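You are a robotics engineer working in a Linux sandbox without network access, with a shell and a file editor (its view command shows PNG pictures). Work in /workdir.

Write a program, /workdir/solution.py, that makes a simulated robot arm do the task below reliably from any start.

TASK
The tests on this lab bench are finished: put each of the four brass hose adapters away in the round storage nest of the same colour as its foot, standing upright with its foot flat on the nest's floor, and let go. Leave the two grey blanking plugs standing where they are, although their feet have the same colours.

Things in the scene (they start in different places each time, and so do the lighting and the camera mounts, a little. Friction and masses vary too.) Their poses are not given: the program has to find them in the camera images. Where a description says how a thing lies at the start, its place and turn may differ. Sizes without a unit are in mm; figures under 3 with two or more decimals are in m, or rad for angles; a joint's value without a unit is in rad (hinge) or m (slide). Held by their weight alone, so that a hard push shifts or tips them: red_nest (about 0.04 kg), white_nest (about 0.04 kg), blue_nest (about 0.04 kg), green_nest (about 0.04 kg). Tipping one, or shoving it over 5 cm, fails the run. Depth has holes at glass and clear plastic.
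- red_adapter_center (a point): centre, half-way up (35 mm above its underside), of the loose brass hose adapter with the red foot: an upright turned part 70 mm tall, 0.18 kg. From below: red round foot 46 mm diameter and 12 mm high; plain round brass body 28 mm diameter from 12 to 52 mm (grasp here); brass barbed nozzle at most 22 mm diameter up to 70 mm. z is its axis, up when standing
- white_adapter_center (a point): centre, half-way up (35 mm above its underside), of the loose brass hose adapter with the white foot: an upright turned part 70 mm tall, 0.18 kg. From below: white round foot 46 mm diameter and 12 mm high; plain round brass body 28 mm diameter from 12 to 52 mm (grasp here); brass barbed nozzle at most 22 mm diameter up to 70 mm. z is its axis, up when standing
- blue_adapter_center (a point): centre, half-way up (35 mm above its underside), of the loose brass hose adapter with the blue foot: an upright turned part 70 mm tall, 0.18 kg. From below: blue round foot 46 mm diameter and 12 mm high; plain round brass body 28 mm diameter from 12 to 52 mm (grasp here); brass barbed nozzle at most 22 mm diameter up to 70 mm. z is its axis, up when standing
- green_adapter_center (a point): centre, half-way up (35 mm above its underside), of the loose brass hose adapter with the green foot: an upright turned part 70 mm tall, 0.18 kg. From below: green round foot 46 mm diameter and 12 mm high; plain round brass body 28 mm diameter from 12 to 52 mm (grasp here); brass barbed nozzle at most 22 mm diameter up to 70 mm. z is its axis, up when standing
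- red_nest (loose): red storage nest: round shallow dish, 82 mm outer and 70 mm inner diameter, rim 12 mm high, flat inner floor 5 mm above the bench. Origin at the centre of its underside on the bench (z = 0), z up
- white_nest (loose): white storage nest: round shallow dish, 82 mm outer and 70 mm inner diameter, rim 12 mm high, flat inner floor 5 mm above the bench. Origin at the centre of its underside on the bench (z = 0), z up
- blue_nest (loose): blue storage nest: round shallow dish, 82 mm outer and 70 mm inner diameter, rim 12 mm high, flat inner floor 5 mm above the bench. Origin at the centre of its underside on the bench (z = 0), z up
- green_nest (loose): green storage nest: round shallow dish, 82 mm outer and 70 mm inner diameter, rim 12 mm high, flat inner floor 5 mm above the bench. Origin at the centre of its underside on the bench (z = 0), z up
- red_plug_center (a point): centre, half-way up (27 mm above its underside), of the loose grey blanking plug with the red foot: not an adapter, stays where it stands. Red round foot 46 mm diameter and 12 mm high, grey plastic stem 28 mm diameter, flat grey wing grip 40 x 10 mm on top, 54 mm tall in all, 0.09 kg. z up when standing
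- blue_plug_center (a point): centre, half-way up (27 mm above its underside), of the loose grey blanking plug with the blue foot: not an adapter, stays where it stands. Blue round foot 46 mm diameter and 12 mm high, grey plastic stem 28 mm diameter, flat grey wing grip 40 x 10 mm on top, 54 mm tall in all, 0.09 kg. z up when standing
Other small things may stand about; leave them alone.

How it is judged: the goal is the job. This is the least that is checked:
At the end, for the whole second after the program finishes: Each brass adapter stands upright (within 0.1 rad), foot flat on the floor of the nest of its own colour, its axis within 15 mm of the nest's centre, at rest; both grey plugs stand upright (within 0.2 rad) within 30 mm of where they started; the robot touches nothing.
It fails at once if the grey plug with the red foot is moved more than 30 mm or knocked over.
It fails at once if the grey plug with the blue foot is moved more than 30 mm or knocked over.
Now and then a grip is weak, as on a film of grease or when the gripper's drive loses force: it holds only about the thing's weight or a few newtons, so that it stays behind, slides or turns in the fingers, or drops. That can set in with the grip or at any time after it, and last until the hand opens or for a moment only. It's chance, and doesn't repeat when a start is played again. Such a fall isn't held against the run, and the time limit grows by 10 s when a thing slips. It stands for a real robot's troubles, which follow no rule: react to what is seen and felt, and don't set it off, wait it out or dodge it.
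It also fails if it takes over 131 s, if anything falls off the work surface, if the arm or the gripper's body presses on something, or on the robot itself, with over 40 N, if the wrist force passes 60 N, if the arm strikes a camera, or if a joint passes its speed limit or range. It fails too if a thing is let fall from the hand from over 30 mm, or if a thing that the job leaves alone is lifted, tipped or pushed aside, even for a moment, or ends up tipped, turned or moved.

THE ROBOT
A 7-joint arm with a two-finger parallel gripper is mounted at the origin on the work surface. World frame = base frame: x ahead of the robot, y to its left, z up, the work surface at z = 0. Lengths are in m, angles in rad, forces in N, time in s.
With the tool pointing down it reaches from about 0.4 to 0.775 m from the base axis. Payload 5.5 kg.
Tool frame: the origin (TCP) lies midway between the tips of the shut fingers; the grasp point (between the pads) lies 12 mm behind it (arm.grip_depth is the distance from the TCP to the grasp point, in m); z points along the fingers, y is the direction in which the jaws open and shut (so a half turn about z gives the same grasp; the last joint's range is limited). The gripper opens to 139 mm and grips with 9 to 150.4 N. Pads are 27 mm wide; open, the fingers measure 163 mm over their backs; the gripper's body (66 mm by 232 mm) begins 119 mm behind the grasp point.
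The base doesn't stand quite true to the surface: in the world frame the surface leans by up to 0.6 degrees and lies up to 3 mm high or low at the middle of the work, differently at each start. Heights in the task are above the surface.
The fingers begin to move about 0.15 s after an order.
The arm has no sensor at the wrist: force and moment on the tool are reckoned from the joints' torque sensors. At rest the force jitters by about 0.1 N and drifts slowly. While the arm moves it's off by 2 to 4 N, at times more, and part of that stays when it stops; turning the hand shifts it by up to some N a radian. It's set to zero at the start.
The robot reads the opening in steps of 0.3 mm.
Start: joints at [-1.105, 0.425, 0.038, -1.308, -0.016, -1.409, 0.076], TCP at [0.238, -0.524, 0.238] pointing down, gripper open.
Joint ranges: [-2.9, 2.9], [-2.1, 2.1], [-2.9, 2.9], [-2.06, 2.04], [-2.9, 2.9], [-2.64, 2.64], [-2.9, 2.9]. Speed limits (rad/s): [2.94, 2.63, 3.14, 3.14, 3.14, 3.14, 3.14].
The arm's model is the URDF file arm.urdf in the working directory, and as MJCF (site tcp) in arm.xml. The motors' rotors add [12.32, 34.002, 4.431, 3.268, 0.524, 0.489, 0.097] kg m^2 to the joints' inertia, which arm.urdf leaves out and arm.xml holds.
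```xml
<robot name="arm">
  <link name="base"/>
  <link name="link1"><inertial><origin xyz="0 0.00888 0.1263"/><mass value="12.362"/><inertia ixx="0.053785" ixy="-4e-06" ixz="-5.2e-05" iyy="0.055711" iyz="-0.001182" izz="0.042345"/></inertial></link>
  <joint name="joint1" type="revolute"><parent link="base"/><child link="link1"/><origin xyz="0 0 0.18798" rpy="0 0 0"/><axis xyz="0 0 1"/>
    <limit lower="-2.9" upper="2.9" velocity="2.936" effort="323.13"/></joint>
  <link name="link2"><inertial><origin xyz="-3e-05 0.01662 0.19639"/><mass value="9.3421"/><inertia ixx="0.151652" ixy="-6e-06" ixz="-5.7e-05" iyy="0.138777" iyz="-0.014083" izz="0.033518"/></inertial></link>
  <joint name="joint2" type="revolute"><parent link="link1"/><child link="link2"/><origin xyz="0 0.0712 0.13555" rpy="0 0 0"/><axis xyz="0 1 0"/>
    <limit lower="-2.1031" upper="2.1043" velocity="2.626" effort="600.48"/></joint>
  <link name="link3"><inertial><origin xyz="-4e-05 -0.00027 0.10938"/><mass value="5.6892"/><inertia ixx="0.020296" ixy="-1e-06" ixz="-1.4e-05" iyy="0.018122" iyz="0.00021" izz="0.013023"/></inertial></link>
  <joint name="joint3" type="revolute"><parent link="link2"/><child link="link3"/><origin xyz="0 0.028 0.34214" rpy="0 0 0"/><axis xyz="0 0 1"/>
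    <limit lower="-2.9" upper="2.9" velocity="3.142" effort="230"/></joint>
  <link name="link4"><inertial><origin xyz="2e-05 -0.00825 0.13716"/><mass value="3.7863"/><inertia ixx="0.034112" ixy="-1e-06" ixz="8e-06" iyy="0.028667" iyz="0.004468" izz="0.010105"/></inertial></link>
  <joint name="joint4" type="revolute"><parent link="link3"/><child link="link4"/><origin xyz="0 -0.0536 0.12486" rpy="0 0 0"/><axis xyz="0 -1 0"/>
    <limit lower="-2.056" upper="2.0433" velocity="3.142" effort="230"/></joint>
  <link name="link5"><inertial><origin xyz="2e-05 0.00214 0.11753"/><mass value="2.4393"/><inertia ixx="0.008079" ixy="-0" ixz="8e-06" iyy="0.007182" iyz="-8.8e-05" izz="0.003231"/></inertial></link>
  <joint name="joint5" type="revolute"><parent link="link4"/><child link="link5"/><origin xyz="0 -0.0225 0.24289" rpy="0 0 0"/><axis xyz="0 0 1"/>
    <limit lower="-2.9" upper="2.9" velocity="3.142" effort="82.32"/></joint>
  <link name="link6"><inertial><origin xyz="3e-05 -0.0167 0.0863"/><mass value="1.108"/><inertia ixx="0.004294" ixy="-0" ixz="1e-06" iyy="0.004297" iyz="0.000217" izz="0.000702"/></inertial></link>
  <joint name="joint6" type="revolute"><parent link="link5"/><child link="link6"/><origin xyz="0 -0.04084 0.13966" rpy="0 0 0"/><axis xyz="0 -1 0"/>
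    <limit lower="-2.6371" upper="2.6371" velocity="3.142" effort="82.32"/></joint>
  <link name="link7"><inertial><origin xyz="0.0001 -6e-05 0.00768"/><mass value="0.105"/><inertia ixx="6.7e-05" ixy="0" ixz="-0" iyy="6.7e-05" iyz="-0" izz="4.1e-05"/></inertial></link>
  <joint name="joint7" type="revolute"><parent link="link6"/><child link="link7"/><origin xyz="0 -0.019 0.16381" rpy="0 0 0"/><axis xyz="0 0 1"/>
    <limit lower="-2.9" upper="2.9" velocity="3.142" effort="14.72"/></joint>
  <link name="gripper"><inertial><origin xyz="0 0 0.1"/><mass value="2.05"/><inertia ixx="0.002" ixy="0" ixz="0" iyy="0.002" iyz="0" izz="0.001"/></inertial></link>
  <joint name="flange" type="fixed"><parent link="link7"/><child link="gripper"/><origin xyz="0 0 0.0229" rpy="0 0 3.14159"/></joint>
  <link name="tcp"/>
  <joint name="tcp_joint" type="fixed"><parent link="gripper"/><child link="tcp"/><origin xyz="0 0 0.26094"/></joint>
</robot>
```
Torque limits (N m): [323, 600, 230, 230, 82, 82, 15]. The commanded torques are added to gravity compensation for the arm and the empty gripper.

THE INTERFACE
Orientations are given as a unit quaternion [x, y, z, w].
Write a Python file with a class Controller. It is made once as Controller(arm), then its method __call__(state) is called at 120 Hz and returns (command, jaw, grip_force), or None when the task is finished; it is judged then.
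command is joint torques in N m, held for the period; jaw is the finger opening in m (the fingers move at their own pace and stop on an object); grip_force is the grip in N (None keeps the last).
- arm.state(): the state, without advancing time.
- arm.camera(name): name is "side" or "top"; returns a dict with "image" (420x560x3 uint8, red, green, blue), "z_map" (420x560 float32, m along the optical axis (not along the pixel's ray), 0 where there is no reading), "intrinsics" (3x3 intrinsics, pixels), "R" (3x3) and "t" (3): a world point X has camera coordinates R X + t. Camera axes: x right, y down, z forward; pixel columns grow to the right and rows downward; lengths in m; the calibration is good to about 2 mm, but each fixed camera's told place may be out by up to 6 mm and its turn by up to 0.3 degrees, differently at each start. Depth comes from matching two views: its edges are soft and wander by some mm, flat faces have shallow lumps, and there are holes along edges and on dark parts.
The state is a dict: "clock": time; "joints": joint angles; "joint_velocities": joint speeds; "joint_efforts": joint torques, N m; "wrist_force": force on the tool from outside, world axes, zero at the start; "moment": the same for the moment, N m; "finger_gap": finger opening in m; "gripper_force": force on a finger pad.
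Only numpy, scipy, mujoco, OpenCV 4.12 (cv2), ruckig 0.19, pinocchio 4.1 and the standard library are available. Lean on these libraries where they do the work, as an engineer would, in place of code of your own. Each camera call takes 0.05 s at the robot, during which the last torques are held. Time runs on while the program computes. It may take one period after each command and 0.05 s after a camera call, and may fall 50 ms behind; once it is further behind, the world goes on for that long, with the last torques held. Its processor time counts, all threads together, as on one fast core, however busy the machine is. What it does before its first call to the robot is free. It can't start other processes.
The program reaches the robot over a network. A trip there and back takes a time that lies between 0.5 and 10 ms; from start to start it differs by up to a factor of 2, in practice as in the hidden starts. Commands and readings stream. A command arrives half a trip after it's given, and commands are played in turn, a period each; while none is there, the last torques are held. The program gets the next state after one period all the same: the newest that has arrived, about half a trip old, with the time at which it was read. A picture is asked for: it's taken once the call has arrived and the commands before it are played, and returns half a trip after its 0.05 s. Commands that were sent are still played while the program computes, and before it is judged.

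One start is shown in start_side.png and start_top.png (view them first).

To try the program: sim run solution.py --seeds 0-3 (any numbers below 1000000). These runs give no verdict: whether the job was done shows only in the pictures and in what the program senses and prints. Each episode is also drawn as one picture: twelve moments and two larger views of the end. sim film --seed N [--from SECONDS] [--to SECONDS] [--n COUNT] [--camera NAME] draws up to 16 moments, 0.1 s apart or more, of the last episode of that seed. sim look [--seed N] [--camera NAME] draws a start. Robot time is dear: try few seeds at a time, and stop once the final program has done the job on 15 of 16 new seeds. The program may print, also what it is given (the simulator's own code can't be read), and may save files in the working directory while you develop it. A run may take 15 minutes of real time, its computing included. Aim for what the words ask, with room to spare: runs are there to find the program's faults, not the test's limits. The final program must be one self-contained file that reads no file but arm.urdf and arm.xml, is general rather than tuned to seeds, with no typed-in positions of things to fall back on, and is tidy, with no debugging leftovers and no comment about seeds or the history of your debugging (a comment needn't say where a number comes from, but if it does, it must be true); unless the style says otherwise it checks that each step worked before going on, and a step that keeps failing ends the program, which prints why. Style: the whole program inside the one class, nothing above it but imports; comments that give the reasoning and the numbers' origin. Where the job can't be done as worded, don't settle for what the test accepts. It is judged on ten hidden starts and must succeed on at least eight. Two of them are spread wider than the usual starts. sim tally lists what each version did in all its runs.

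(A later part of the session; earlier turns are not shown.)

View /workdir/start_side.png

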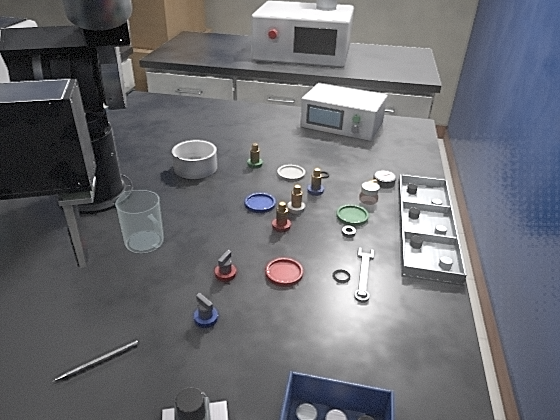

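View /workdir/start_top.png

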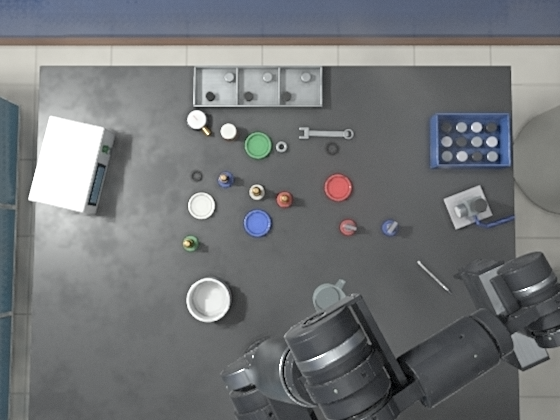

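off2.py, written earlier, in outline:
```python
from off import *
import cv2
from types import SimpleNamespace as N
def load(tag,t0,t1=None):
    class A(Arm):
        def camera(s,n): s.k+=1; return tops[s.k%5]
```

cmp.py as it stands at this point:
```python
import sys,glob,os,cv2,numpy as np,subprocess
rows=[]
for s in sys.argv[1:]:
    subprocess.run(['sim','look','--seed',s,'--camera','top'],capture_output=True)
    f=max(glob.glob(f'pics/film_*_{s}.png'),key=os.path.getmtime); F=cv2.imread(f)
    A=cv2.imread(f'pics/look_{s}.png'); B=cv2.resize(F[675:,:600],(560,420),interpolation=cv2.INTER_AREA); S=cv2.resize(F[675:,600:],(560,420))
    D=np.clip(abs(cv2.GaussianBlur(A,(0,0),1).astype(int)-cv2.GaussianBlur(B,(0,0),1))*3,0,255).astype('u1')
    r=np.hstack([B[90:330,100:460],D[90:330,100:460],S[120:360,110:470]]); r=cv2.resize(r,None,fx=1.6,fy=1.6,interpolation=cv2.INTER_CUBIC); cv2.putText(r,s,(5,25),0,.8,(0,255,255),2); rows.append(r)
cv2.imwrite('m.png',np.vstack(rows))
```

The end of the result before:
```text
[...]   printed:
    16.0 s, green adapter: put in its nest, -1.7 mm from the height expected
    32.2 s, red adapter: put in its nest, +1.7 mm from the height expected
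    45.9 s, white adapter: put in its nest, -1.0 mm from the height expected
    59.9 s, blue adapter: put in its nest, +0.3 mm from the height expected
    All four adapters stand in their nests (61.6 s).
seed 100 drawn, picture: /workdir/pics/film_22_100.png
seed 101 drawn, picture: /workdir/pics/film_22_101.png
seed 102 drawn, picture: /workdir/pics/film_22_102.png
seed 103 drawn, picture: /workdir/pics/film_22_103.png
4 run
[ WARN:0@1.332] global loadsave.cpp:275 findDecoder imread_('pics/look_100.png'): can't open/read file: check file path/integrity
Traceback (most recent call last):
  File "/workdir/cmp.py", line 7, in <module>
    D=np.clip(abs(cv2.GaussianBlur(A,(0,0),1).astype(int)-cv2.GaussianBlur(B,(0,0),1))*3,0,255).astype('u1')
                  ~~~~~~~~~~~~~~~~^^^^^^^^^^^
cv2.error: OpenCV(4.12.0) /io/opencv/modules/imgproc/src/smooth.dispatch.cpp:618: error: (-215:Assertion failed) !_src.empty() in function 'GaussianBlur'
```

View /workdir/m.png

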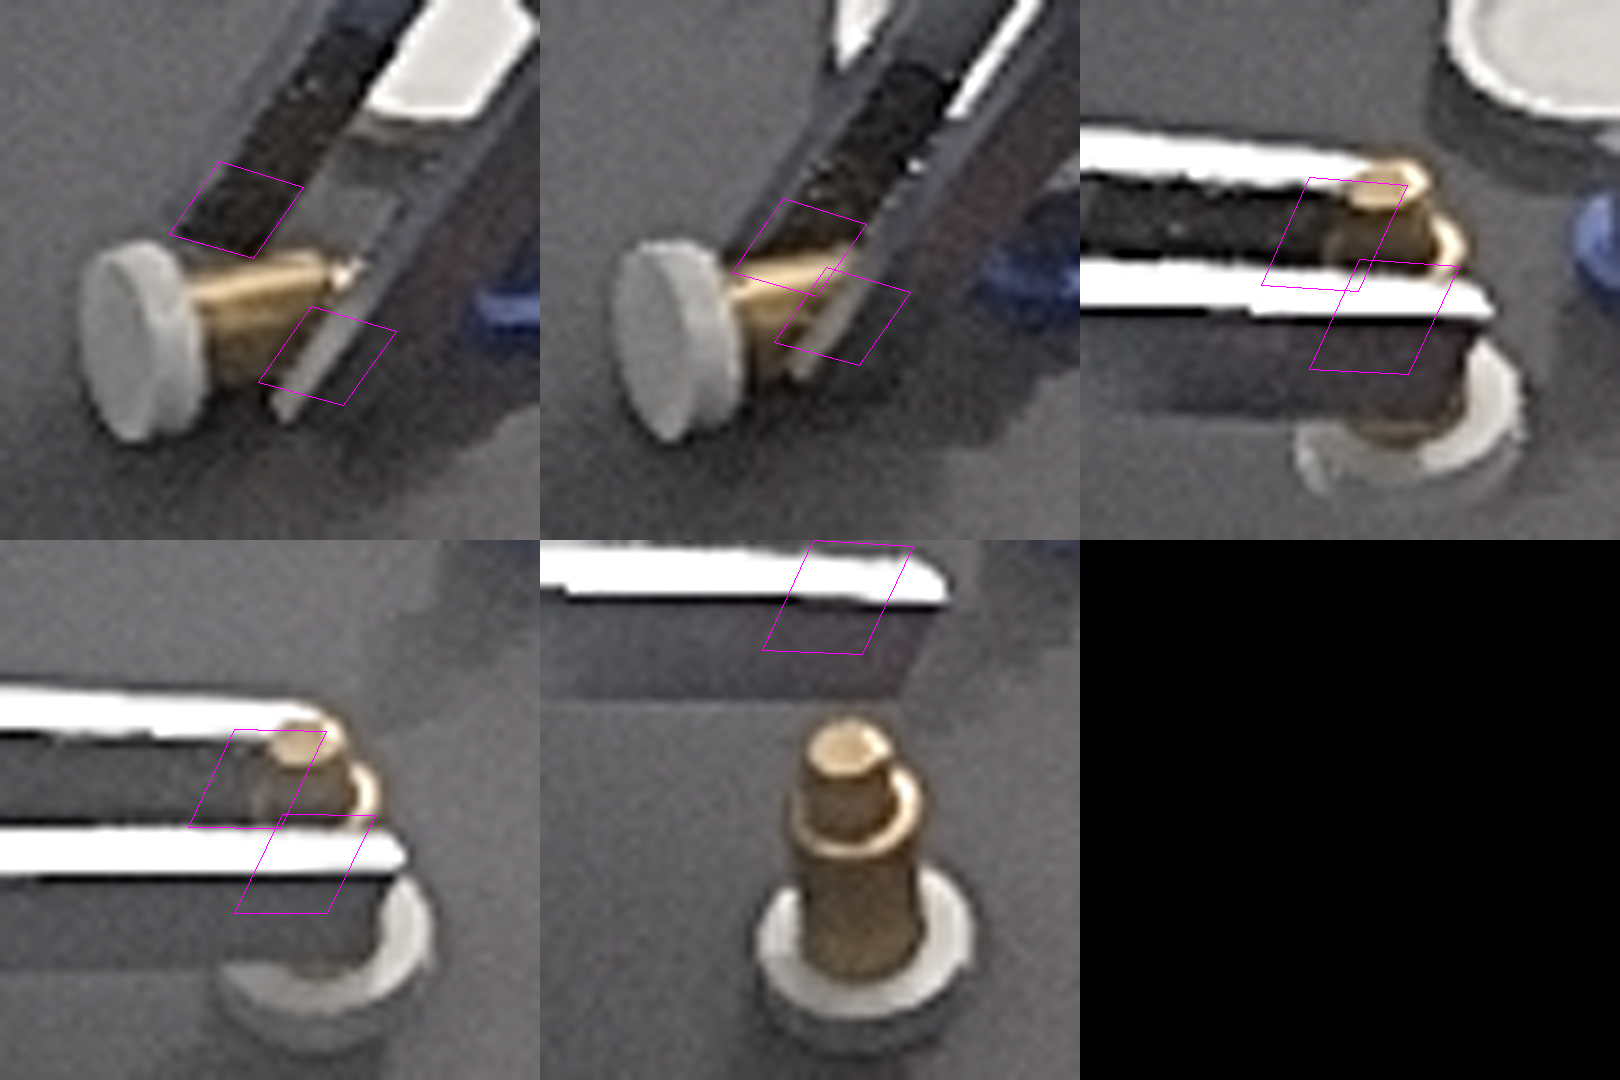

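```bash
cd /workdir; sed -i "s/    subprocess.run(\(.*\),capture_output=True)/    o=subprocess.run(\1,capture_output=True,text=True); o=o.stdout.split()[-1]/; s/cv2.imread(f'pics\/look_{s}.png')/cv2.imread(o)/" cmp.py; python cmp.py 100 101 102 103; ls -t pics | head -5
```

View /workdir/m.png

```text
look_35.png
look_34.png
look_33.png
look_32.png
look_31.png
```

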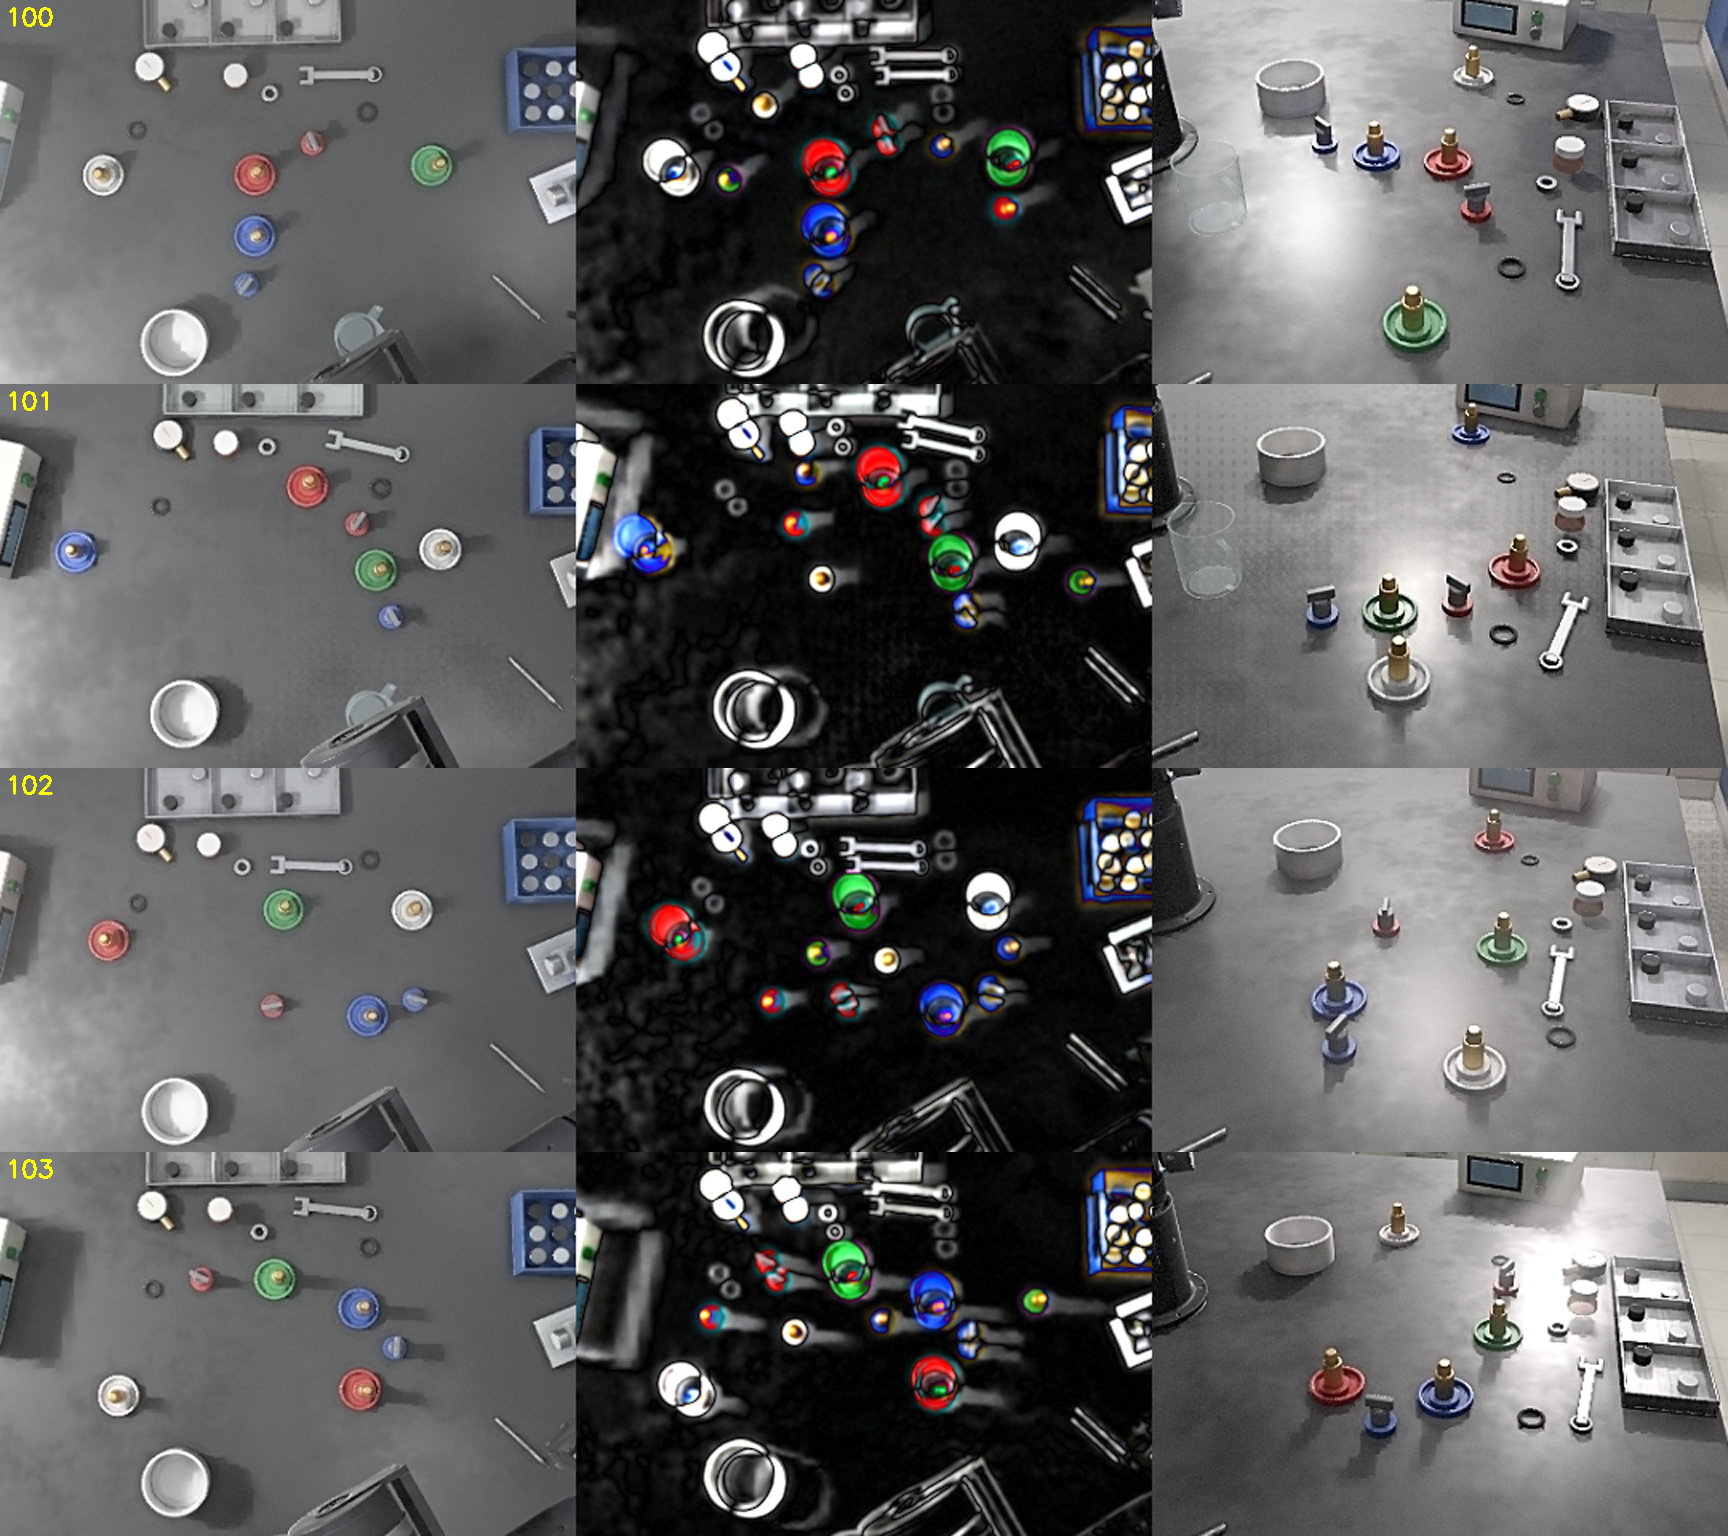

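```bash
cd /workdir; python - <<'E'
s=open('cmp.py').read()
s=s.replace("    D=np.clip","""    sf=cv2.SIFT_create(); ka,da=sf.detectAndCompute(A,None); kb,db=sf.detectAndCompute(B,None); m=cv2.BFMatcher(cv2.NORM_L2,True).match(da,db)
    M,_=cv2.estimateAffine2D(np.float32([ka[x.queryIdx].pt for x in m]),np.float32([kb[x.trainIdx].pt for x in m]),ransacReprojThreshold=1.5); A=cv2.warpAffine(A,M,(560,420))
    D=np.clip""")
open('cmp.py','w').write(s)
E
python cmp.py 100 101 102 103; cp m.png m0.png; sim run solution.py --seeds 104-107; python cmp.py 104 105 106 107
```

View /workdir/m0.png

View /workdir/m.png

```text
seed 104: ran (67.33 s, 0.59 s of it while the program computed)
  peaks (forces smoothed over 0.04 s; joint_speed as a share of its limit): {'wrist_N': 19.85, 'joint_speed': 0.47}
  printed:
    13.8 s, green adapter: put in its nest, -0.3 mm from the height expected
    23.0 s, blue adapter: the grip gave way
    36.7 s, blue adapter: put in its nest, -0.4 mm from the height expected
    50.1 s, white adapter: put in its nest, -0.3 mm from the height expected
    63.5 s, red adapter: put in its nest, -0.0 mm from the height expected
    All four adapters stand in their nests (66.0 s).
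seed 105: ran (60.65 s, 0.53 s of it while the program computed)
  peaks (forces smoothed over 0.04 s; joint_speed as a share of its limit): {'wrist_N': 19.28, 'joint_speed': 0.39}
  printed:
    15.8 s, white adapter: put in its nest, +0.1 mm from the height expected
    30.7 s, green adapter: put in its nest, -0.6 mm from the height expected
    44.5 s, blue adapter: put in its nest, +0.0 mm from the height expected
    57.3 s, red adapter: put in its nest, -0.1 mm from the height expected
    All four adapters stand in their nests (59.4 s).
seed 106: ran (80.82 s, 0.62 s of it while the program computed)
  peaks (forces smoothed over 0.04 s; joint_speed as a share of its limit): {'wrist_N': 15.23, 'joint_speed': 0.4}
  printed:
    15.6 s, green adapter: put in its nest, -1.1 mm from the height expected
    27.3 s, white adapter: the grip gave way
    41.0 s, white adapter: put in its nest, -0.5 mm from the height expected
    50.2 s, blue adapter: the grip gave way
    62.3 s, blue adapter: put in its nest, -0.3 mm from the height expected
    76.7 s, red adapter: put in its nest, +1.1 mm from the height expected
    All four adapters stand in their nests (79.5 s).
seed 107: ran (62.31 s, 0.49 s of it while the program computed)
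  peaks (forces smoothed over 0.04 s; joint_speed as a share of its limit): {'wrist_N': 16.57, 'joint_speed': 0.4}
  printed:
    15.2 s, green adapter: put in its nest, -1.3 mm from the height expected
    29.1 s, white adapter: put in its nest, -0.5 mm from the height expected
    43.2 s, red adapter: put in its nest, +1.1 mm from the height expected
    58.5 s, blue adapter: put in its nest, +1.7 mm from the height expected
    All four adapters stand in their nests (61.0 s).
seed 104 drawn, picture: /workdir/pics/film_26_104.png
seed 105 drawn, picture: /workdir/pics/film_26_105.png
seed 106 drawn, picture: /workdir/pics/film_26_106.png
seed 107 drawn, picture: /workdir/pics/film_26_107.png
4 run
```

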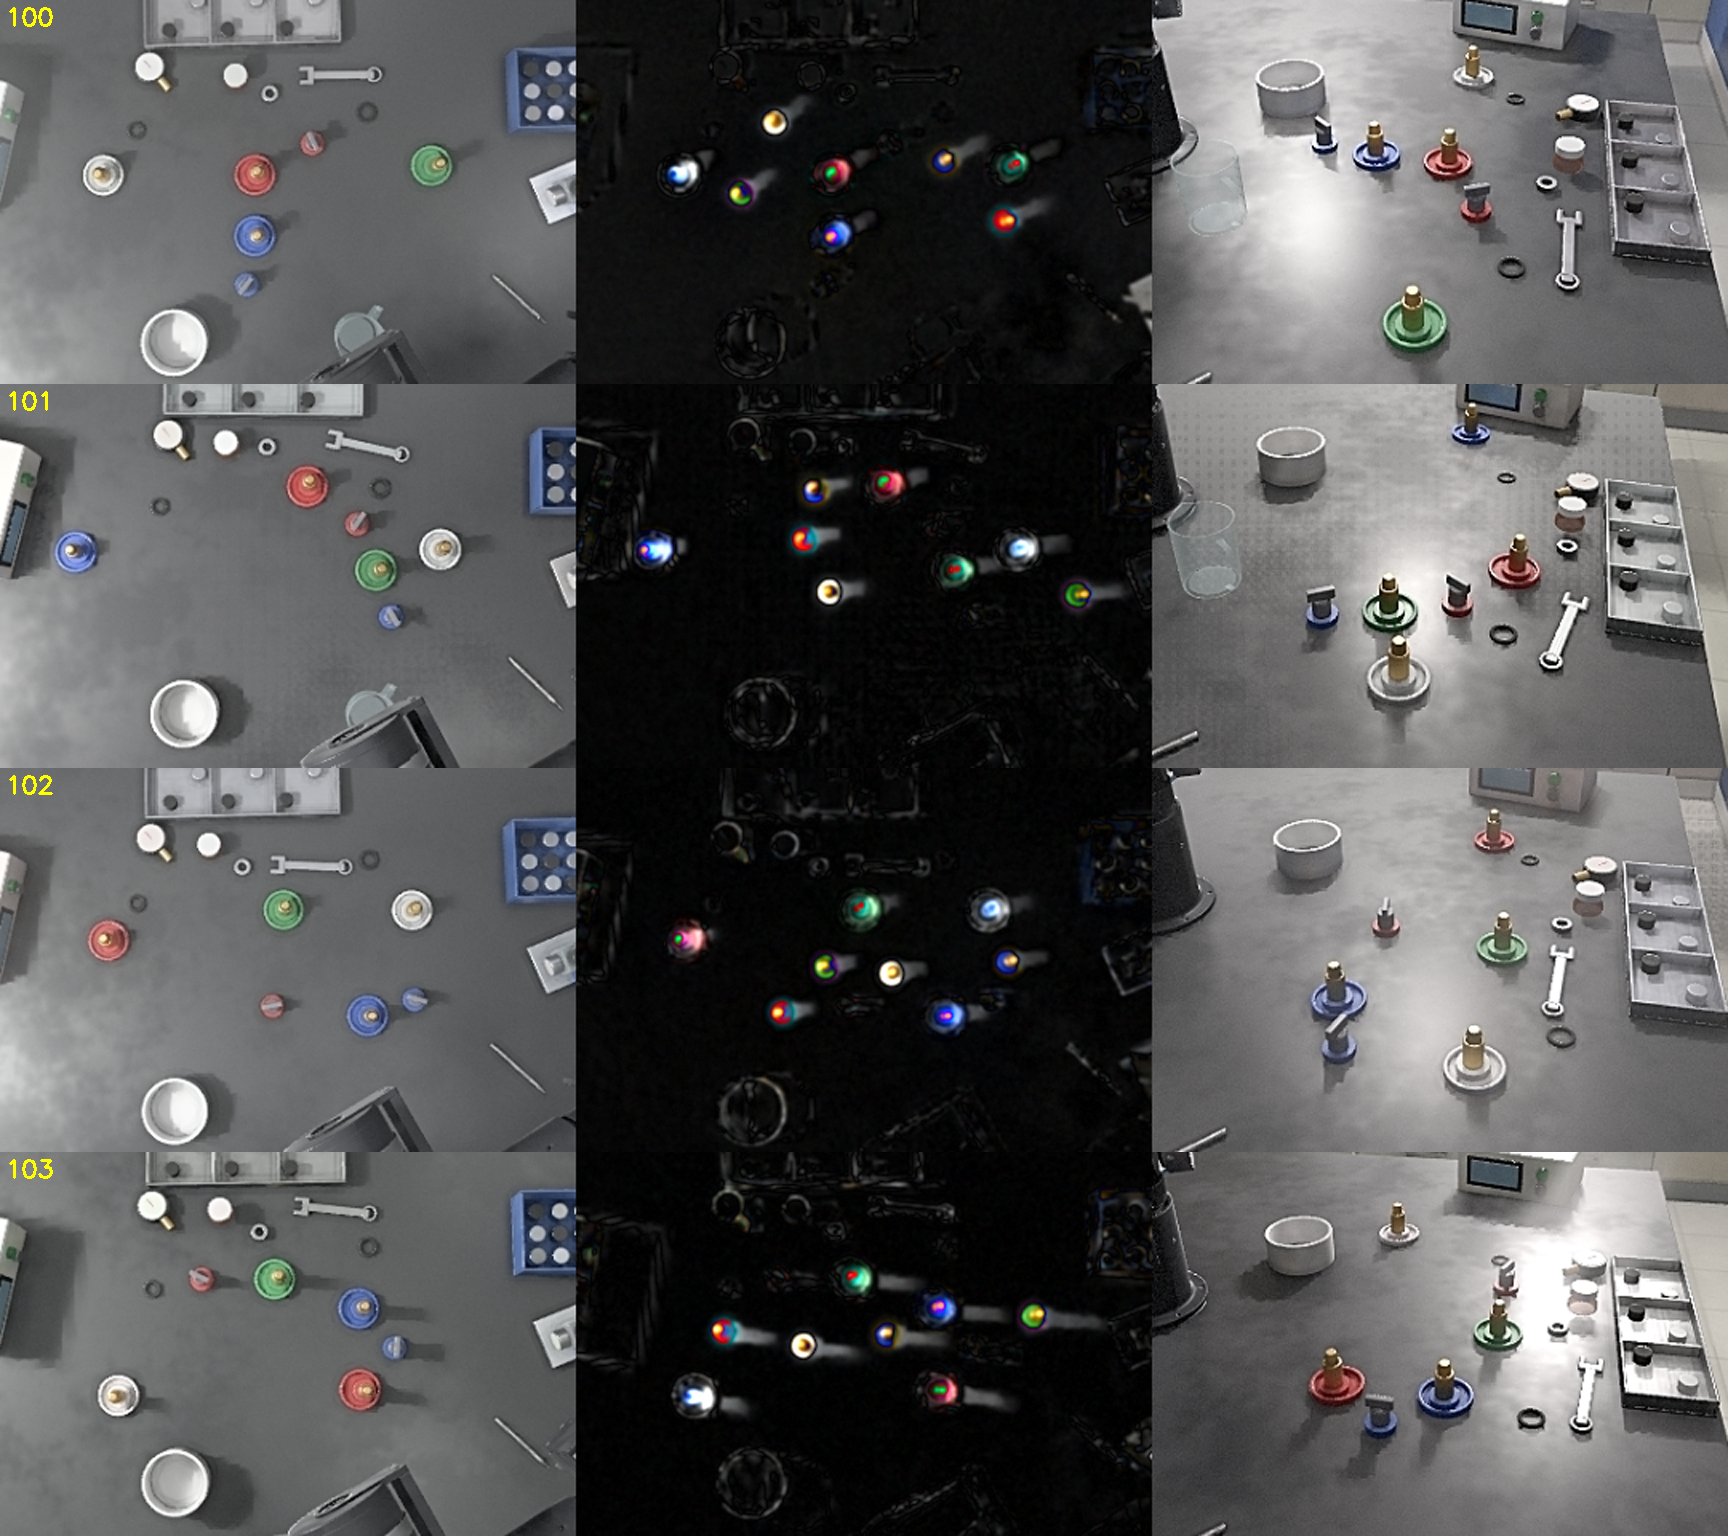

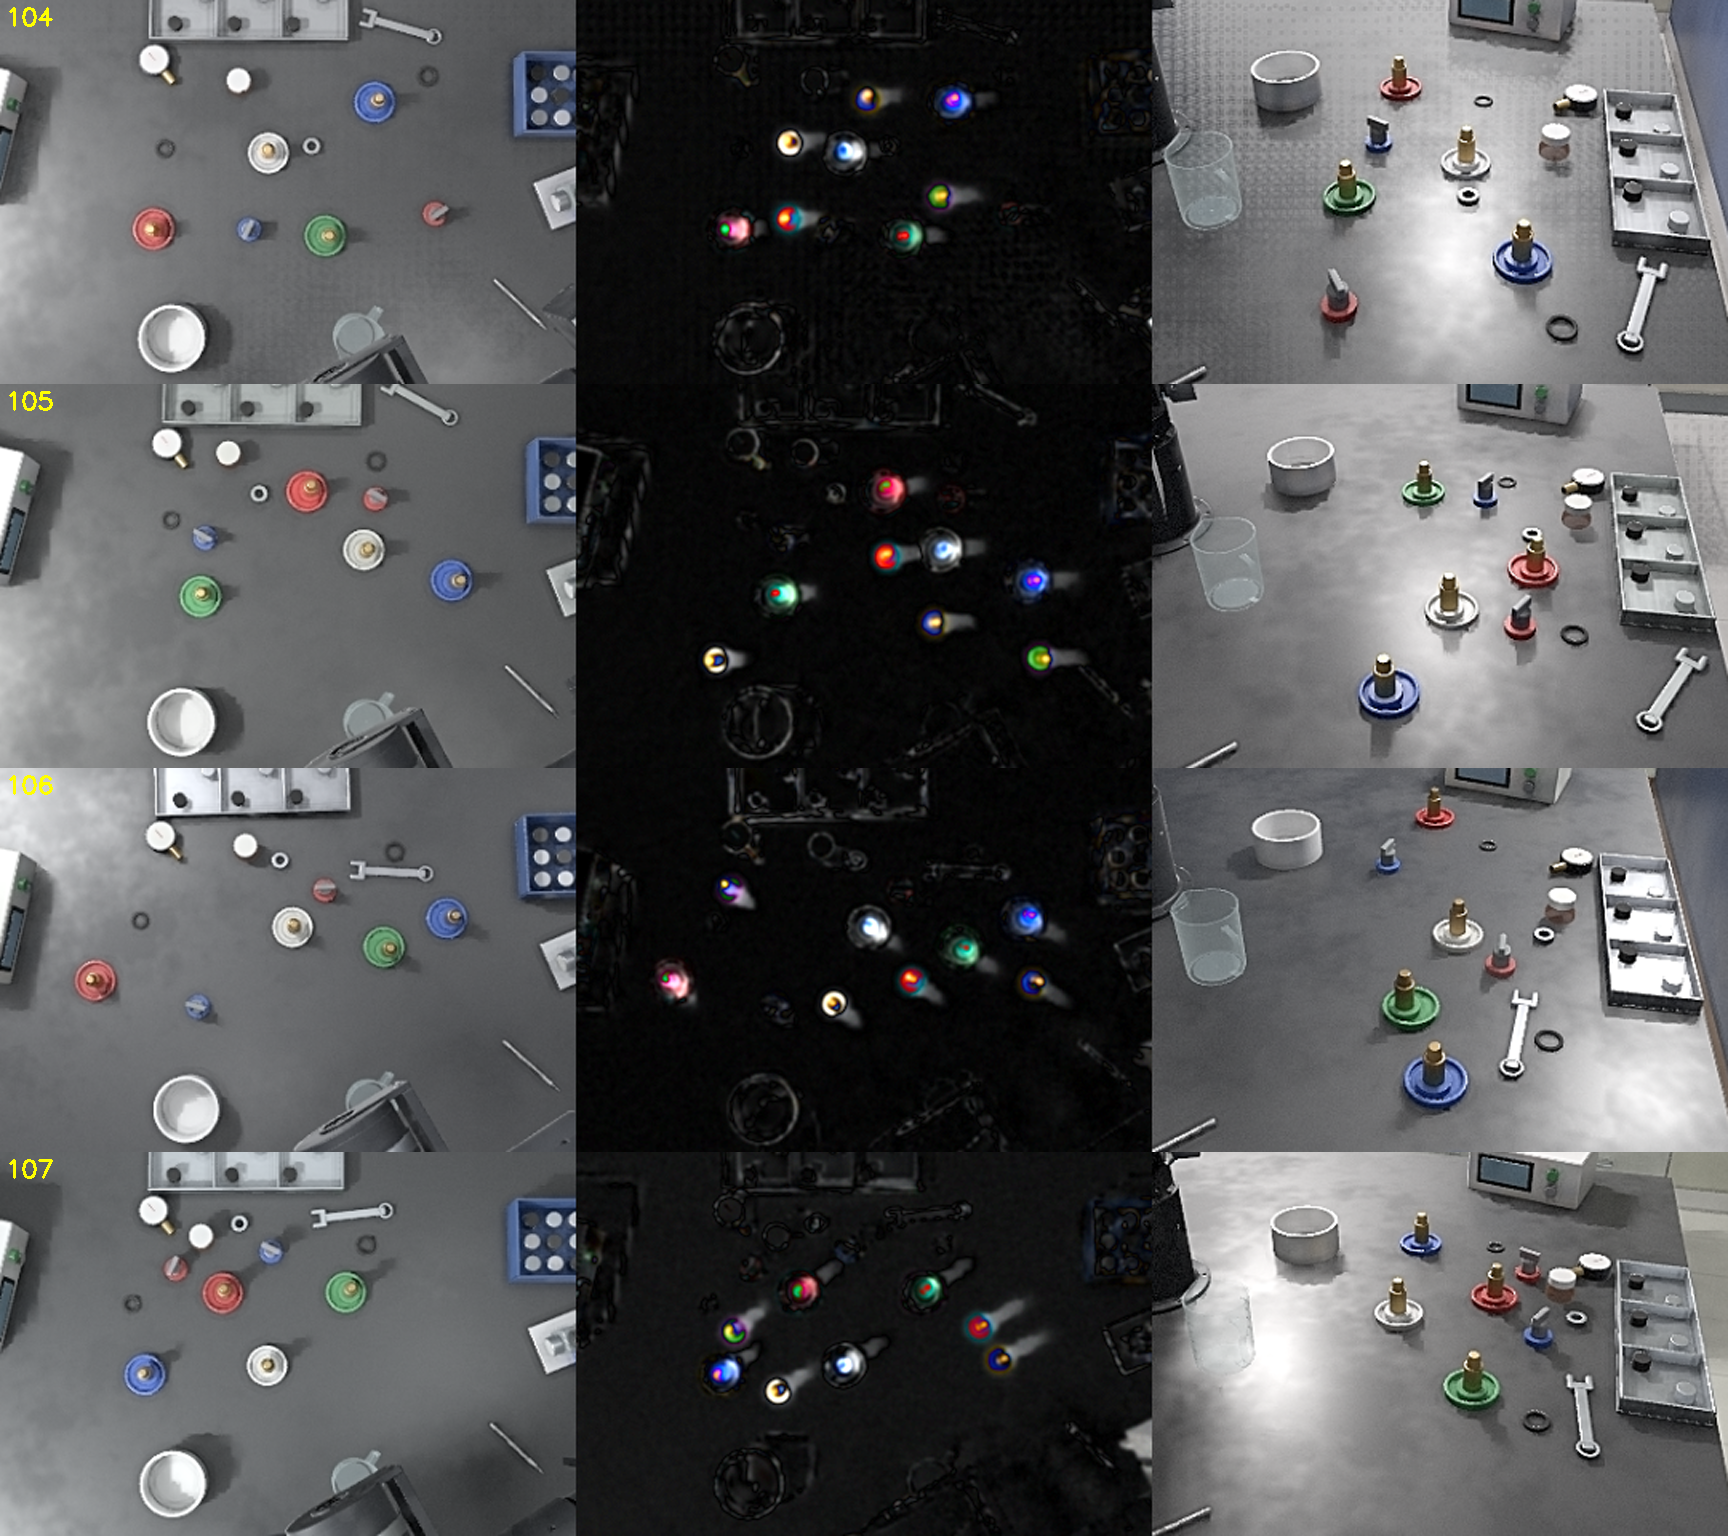

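```bash
cd /workdir; cat > short.txt <<'E'
    def _is_home(s,a):
        if s.seated: raise RuntimeError('test over')
        return Logged._is_home(s,a)
E
(cat solution.py wrap.txt; sed 's/WHERE/min([i for i in p.stops],key=lambda i:abs(i-12))/' tip.txt; cat short.txt) > dev.py; sim run dev.py --seeds 12; sim run solution.py --seeds 108-111; python cmp.py 108 109 110 111
```

View /workdir/m.png

```text
seed 12: ran (33.28 s, 1.07 s of it while the program computed)
  peaks (forces smoothed over 0.04 s; joint_speed as a share of its limit): {'wrist_N': 17.41, 'joint_speed': 0.51}
  printed:
      survey 0.8 {'red': [-94.1, 120.6], 'blue': [-95.8, -376.6], 'green': [150.3, -279.3], 'white': [31.1, 207.5]}
      housing [-5.9  2.4  0.5]
    12.9 s, blue adapter: TIPPED ON PURPOSE
      survey 15.6 {'blue': ('lying', [0.613, -0.121], np.float64(1.23), 0.017), 'red': [-93.7, 119.6], 'green': [149.6, -278.7], 'white': [32.7, 207.1]}
      plan green [0.5097 0.0014 0.0355] [0.3601 0.2801 0.0383] carry 0.103 tilt [0, 0] 0.058 13
    28.7 s, green adapter: put in its nest, -0.2 mm from the height expected
      survey 31.9 {'blue': ('lying', [0.614, -0.122], np.float64(1.22), 0.017), 'red': [-94.6, 119.2], 'white': [32.2, 207.3], 'green': [2.2, -1.0]}
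    Stopped at 31.9 s: test over
      tag 0.0254
seed 12 drawn, picture: /workdir/pics/film_27_12.png
1 run
seed 108: ran (61.06 s, 0.66 s of it while the program computed)
  peaks (forces smoothed over 0.04 s; joint_speed as a share of its limit): {'wrist_N': 17.93, 'joint_speed': 0.45}
  printed:
    14.8 s, green adapter: put in its nest, -0.0 mm from the height expected
    28.9 s, red adapter: put in its nest, -0.1 mm from the height expected
    44.2 s, white adapter: put in its nest, -0.2 mm from the height expected
    58.1 s, blue adapter: put in its nest, +0.0 mm from the height expected
    All four adapters stand in their nests (59.8 s).
seed 109: ran (58.43 s, 0.53 s of it while the program computed)
  peaks (forces smoothed over 0.04 s; joint_speed as a share of its limit): {'wrist_N': 16.2, 'joint_speed': 0.46}
  printed:
    13.5 s, red adapter: put in its nest, +0.2 mm from the height expected
    29.2 s, blue adapter: put in its nest, +0.6 mm from the height expected
    42.6 s, green adapter: put in its nest, -0.3 mm from the height expected
    55.3 s, white adapter: put in its nest, -0.1 mm from the height expected
    All four adapters stand in their nests (57.1 s).
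seed 110: ran (58.1 s, 0.64 s of it while the program computed)
  peaks (forces smoothed over 0.04 s; joint_speed as a share of its limit): {'wrist_N': 17.97, 'joint_speed': 0.39}
  printed:
    14.5 s, white adapter: put in its nest, -0.5 mm from the height expected
    28.6 s, green adapter: put in its nest, -0.0 mm from the height expected
    41.9 s, red adapter: put in its nest, -0.6 mm from the height expected
    54.9 s, blue adapter: put in its nest, +1.1 mm from the height expected
    All four adapters stand in their nests (56.8 s).
seed 111: ran (65.68 s, 0.85 s of it while the program computed)
  peaks (forces smoothed over 0.04 s; joint_speed as a share of its limit): {'wrist_N': 17.38, 'joint_speed': 0.39}
  printed:
    14.3 s, blue adapter: put in its nest, +0.6 mm from the height expected
    28.7 s, white adapter: put in its nest, -0.3 mm from the height expected
    41.6 s, red adapter: put in its nest, -0.3 mm from the height expected
    49.9 s, green adapter: the grip gave way
    62.6 s, green adapter: put in its nest, +0.1 mm from the height expected
    All four adapters stand in their nests (64.4 s).
seed 108 drawn, picture: /workdir/pics/film_31_108.png
seed 109 drawn, picture: /workdir/pics/film_31_109.png
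seed 110 drawn, picture: /workdir/pics/film_31_110.png
seed 111 drawn, picture: /workdir/pics/film_31_111.png
4 run
```

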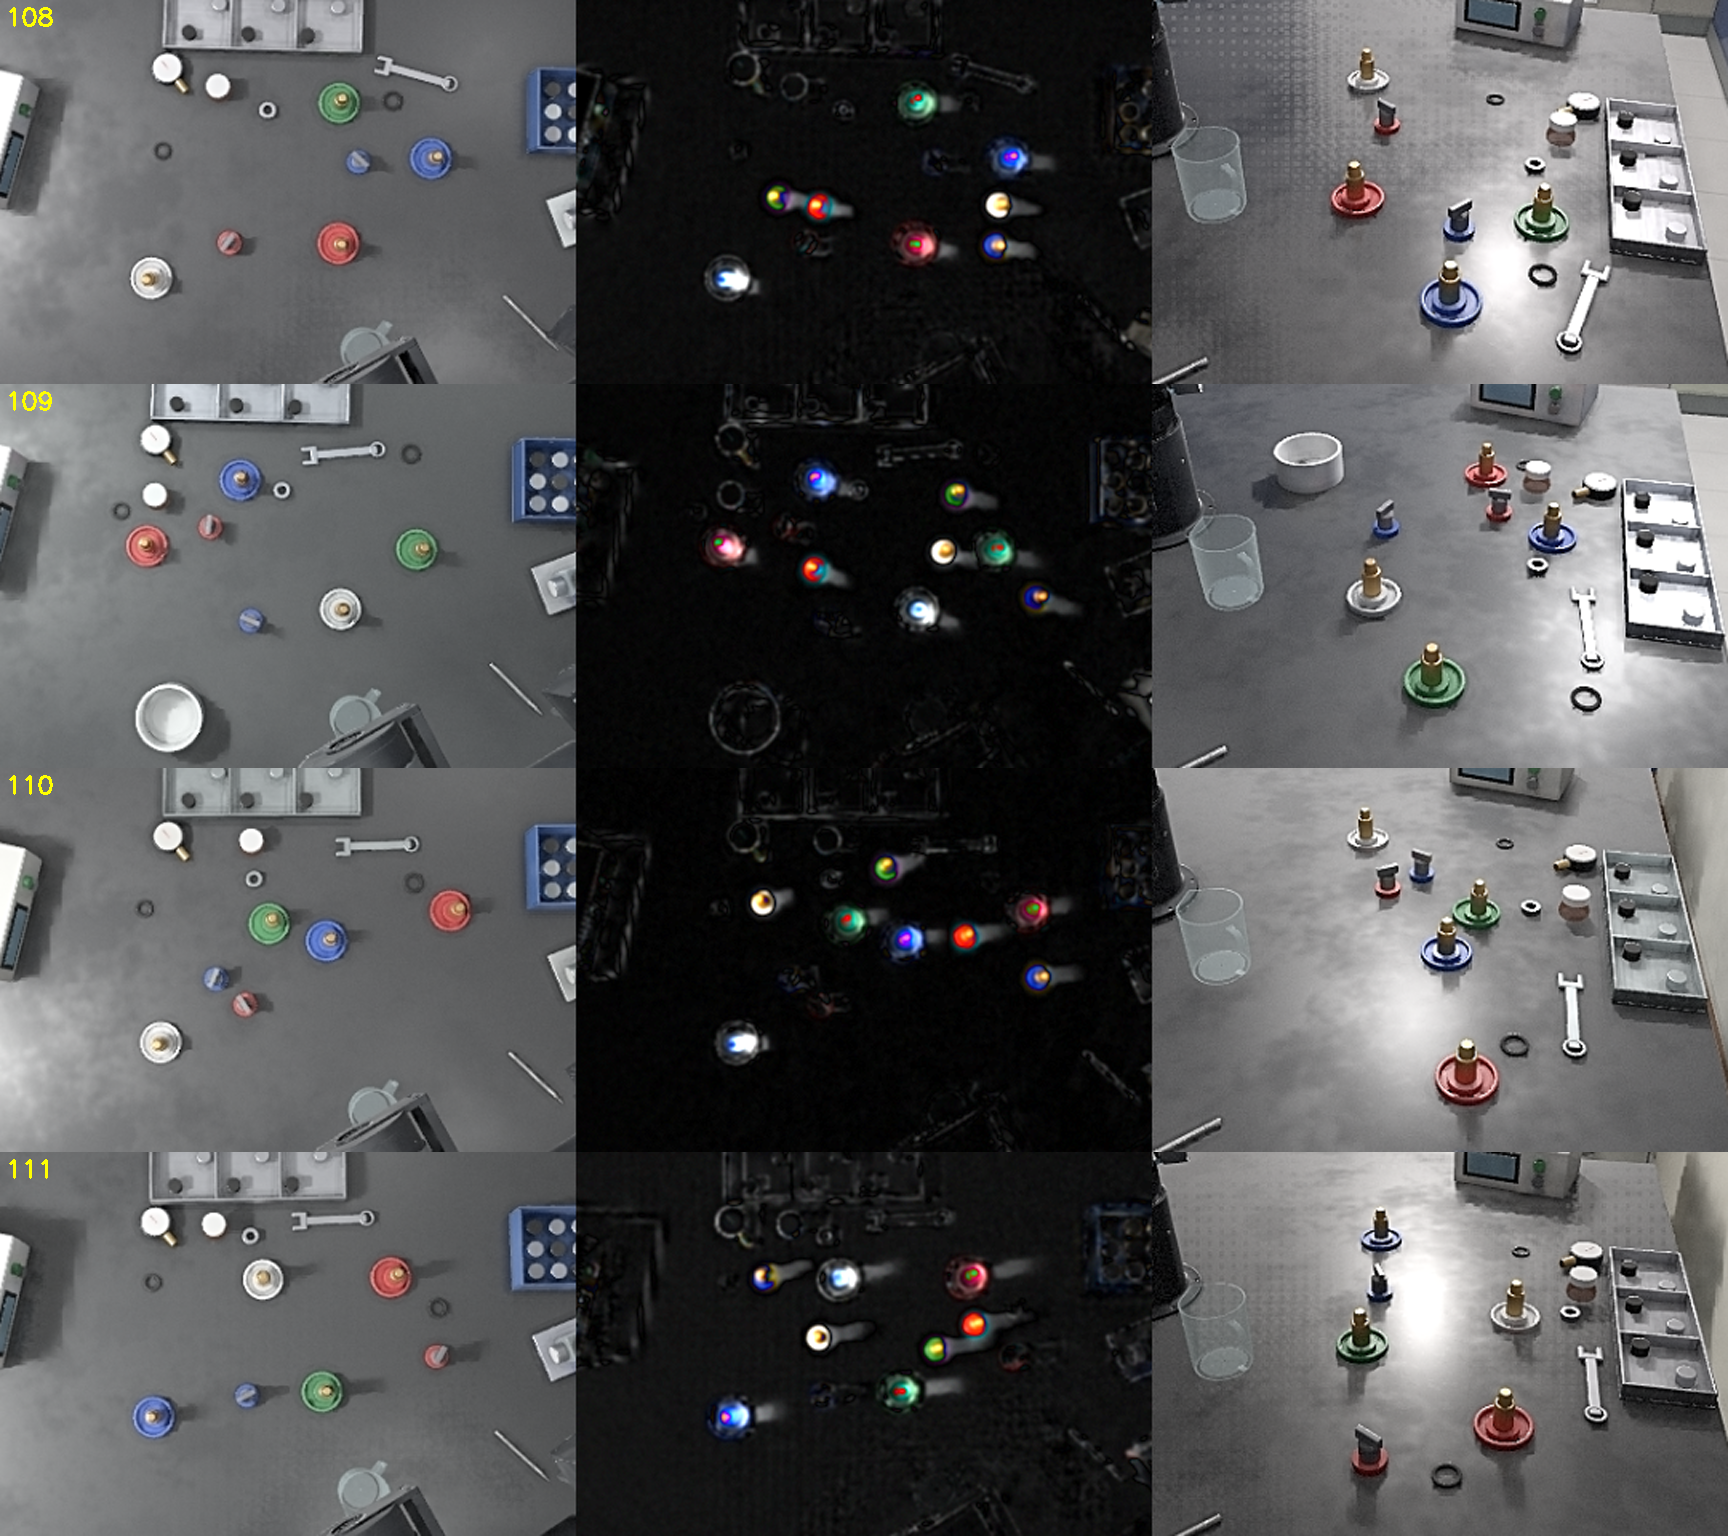

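```bash
cd /workdir; cat > d12.py <<'E'
from off2 import *
c=load('0.0254',30); a=c.adapters['blue']; print(a)
room=run(c._room(a))
for o,m in c.FITS:
    c._set_opening(o); p=run(c._plan_rescue(a,room,m)); print(o,run.info,p and (p.purpose,p.pick,p.place))
show(c,p)
E
python d12.py
```

View /workdir/m.png

```text
namespace(colour='blue', xy=array([ 0.6136, -0.1218]), standing=False, droop=0.20211021602153778, height=0.017, heading=np.float64(1.233287829667775))
0.058 (7, 0.026, 0.023) None
0.046 (7, 0.025, 0.022) None
0.04 (20, 0.195, 0.025) ('stood up', array([ 0.6136, -0.1218,  0.0302]), array([ 0.489 , -0.211 ,  0.0411]))
```

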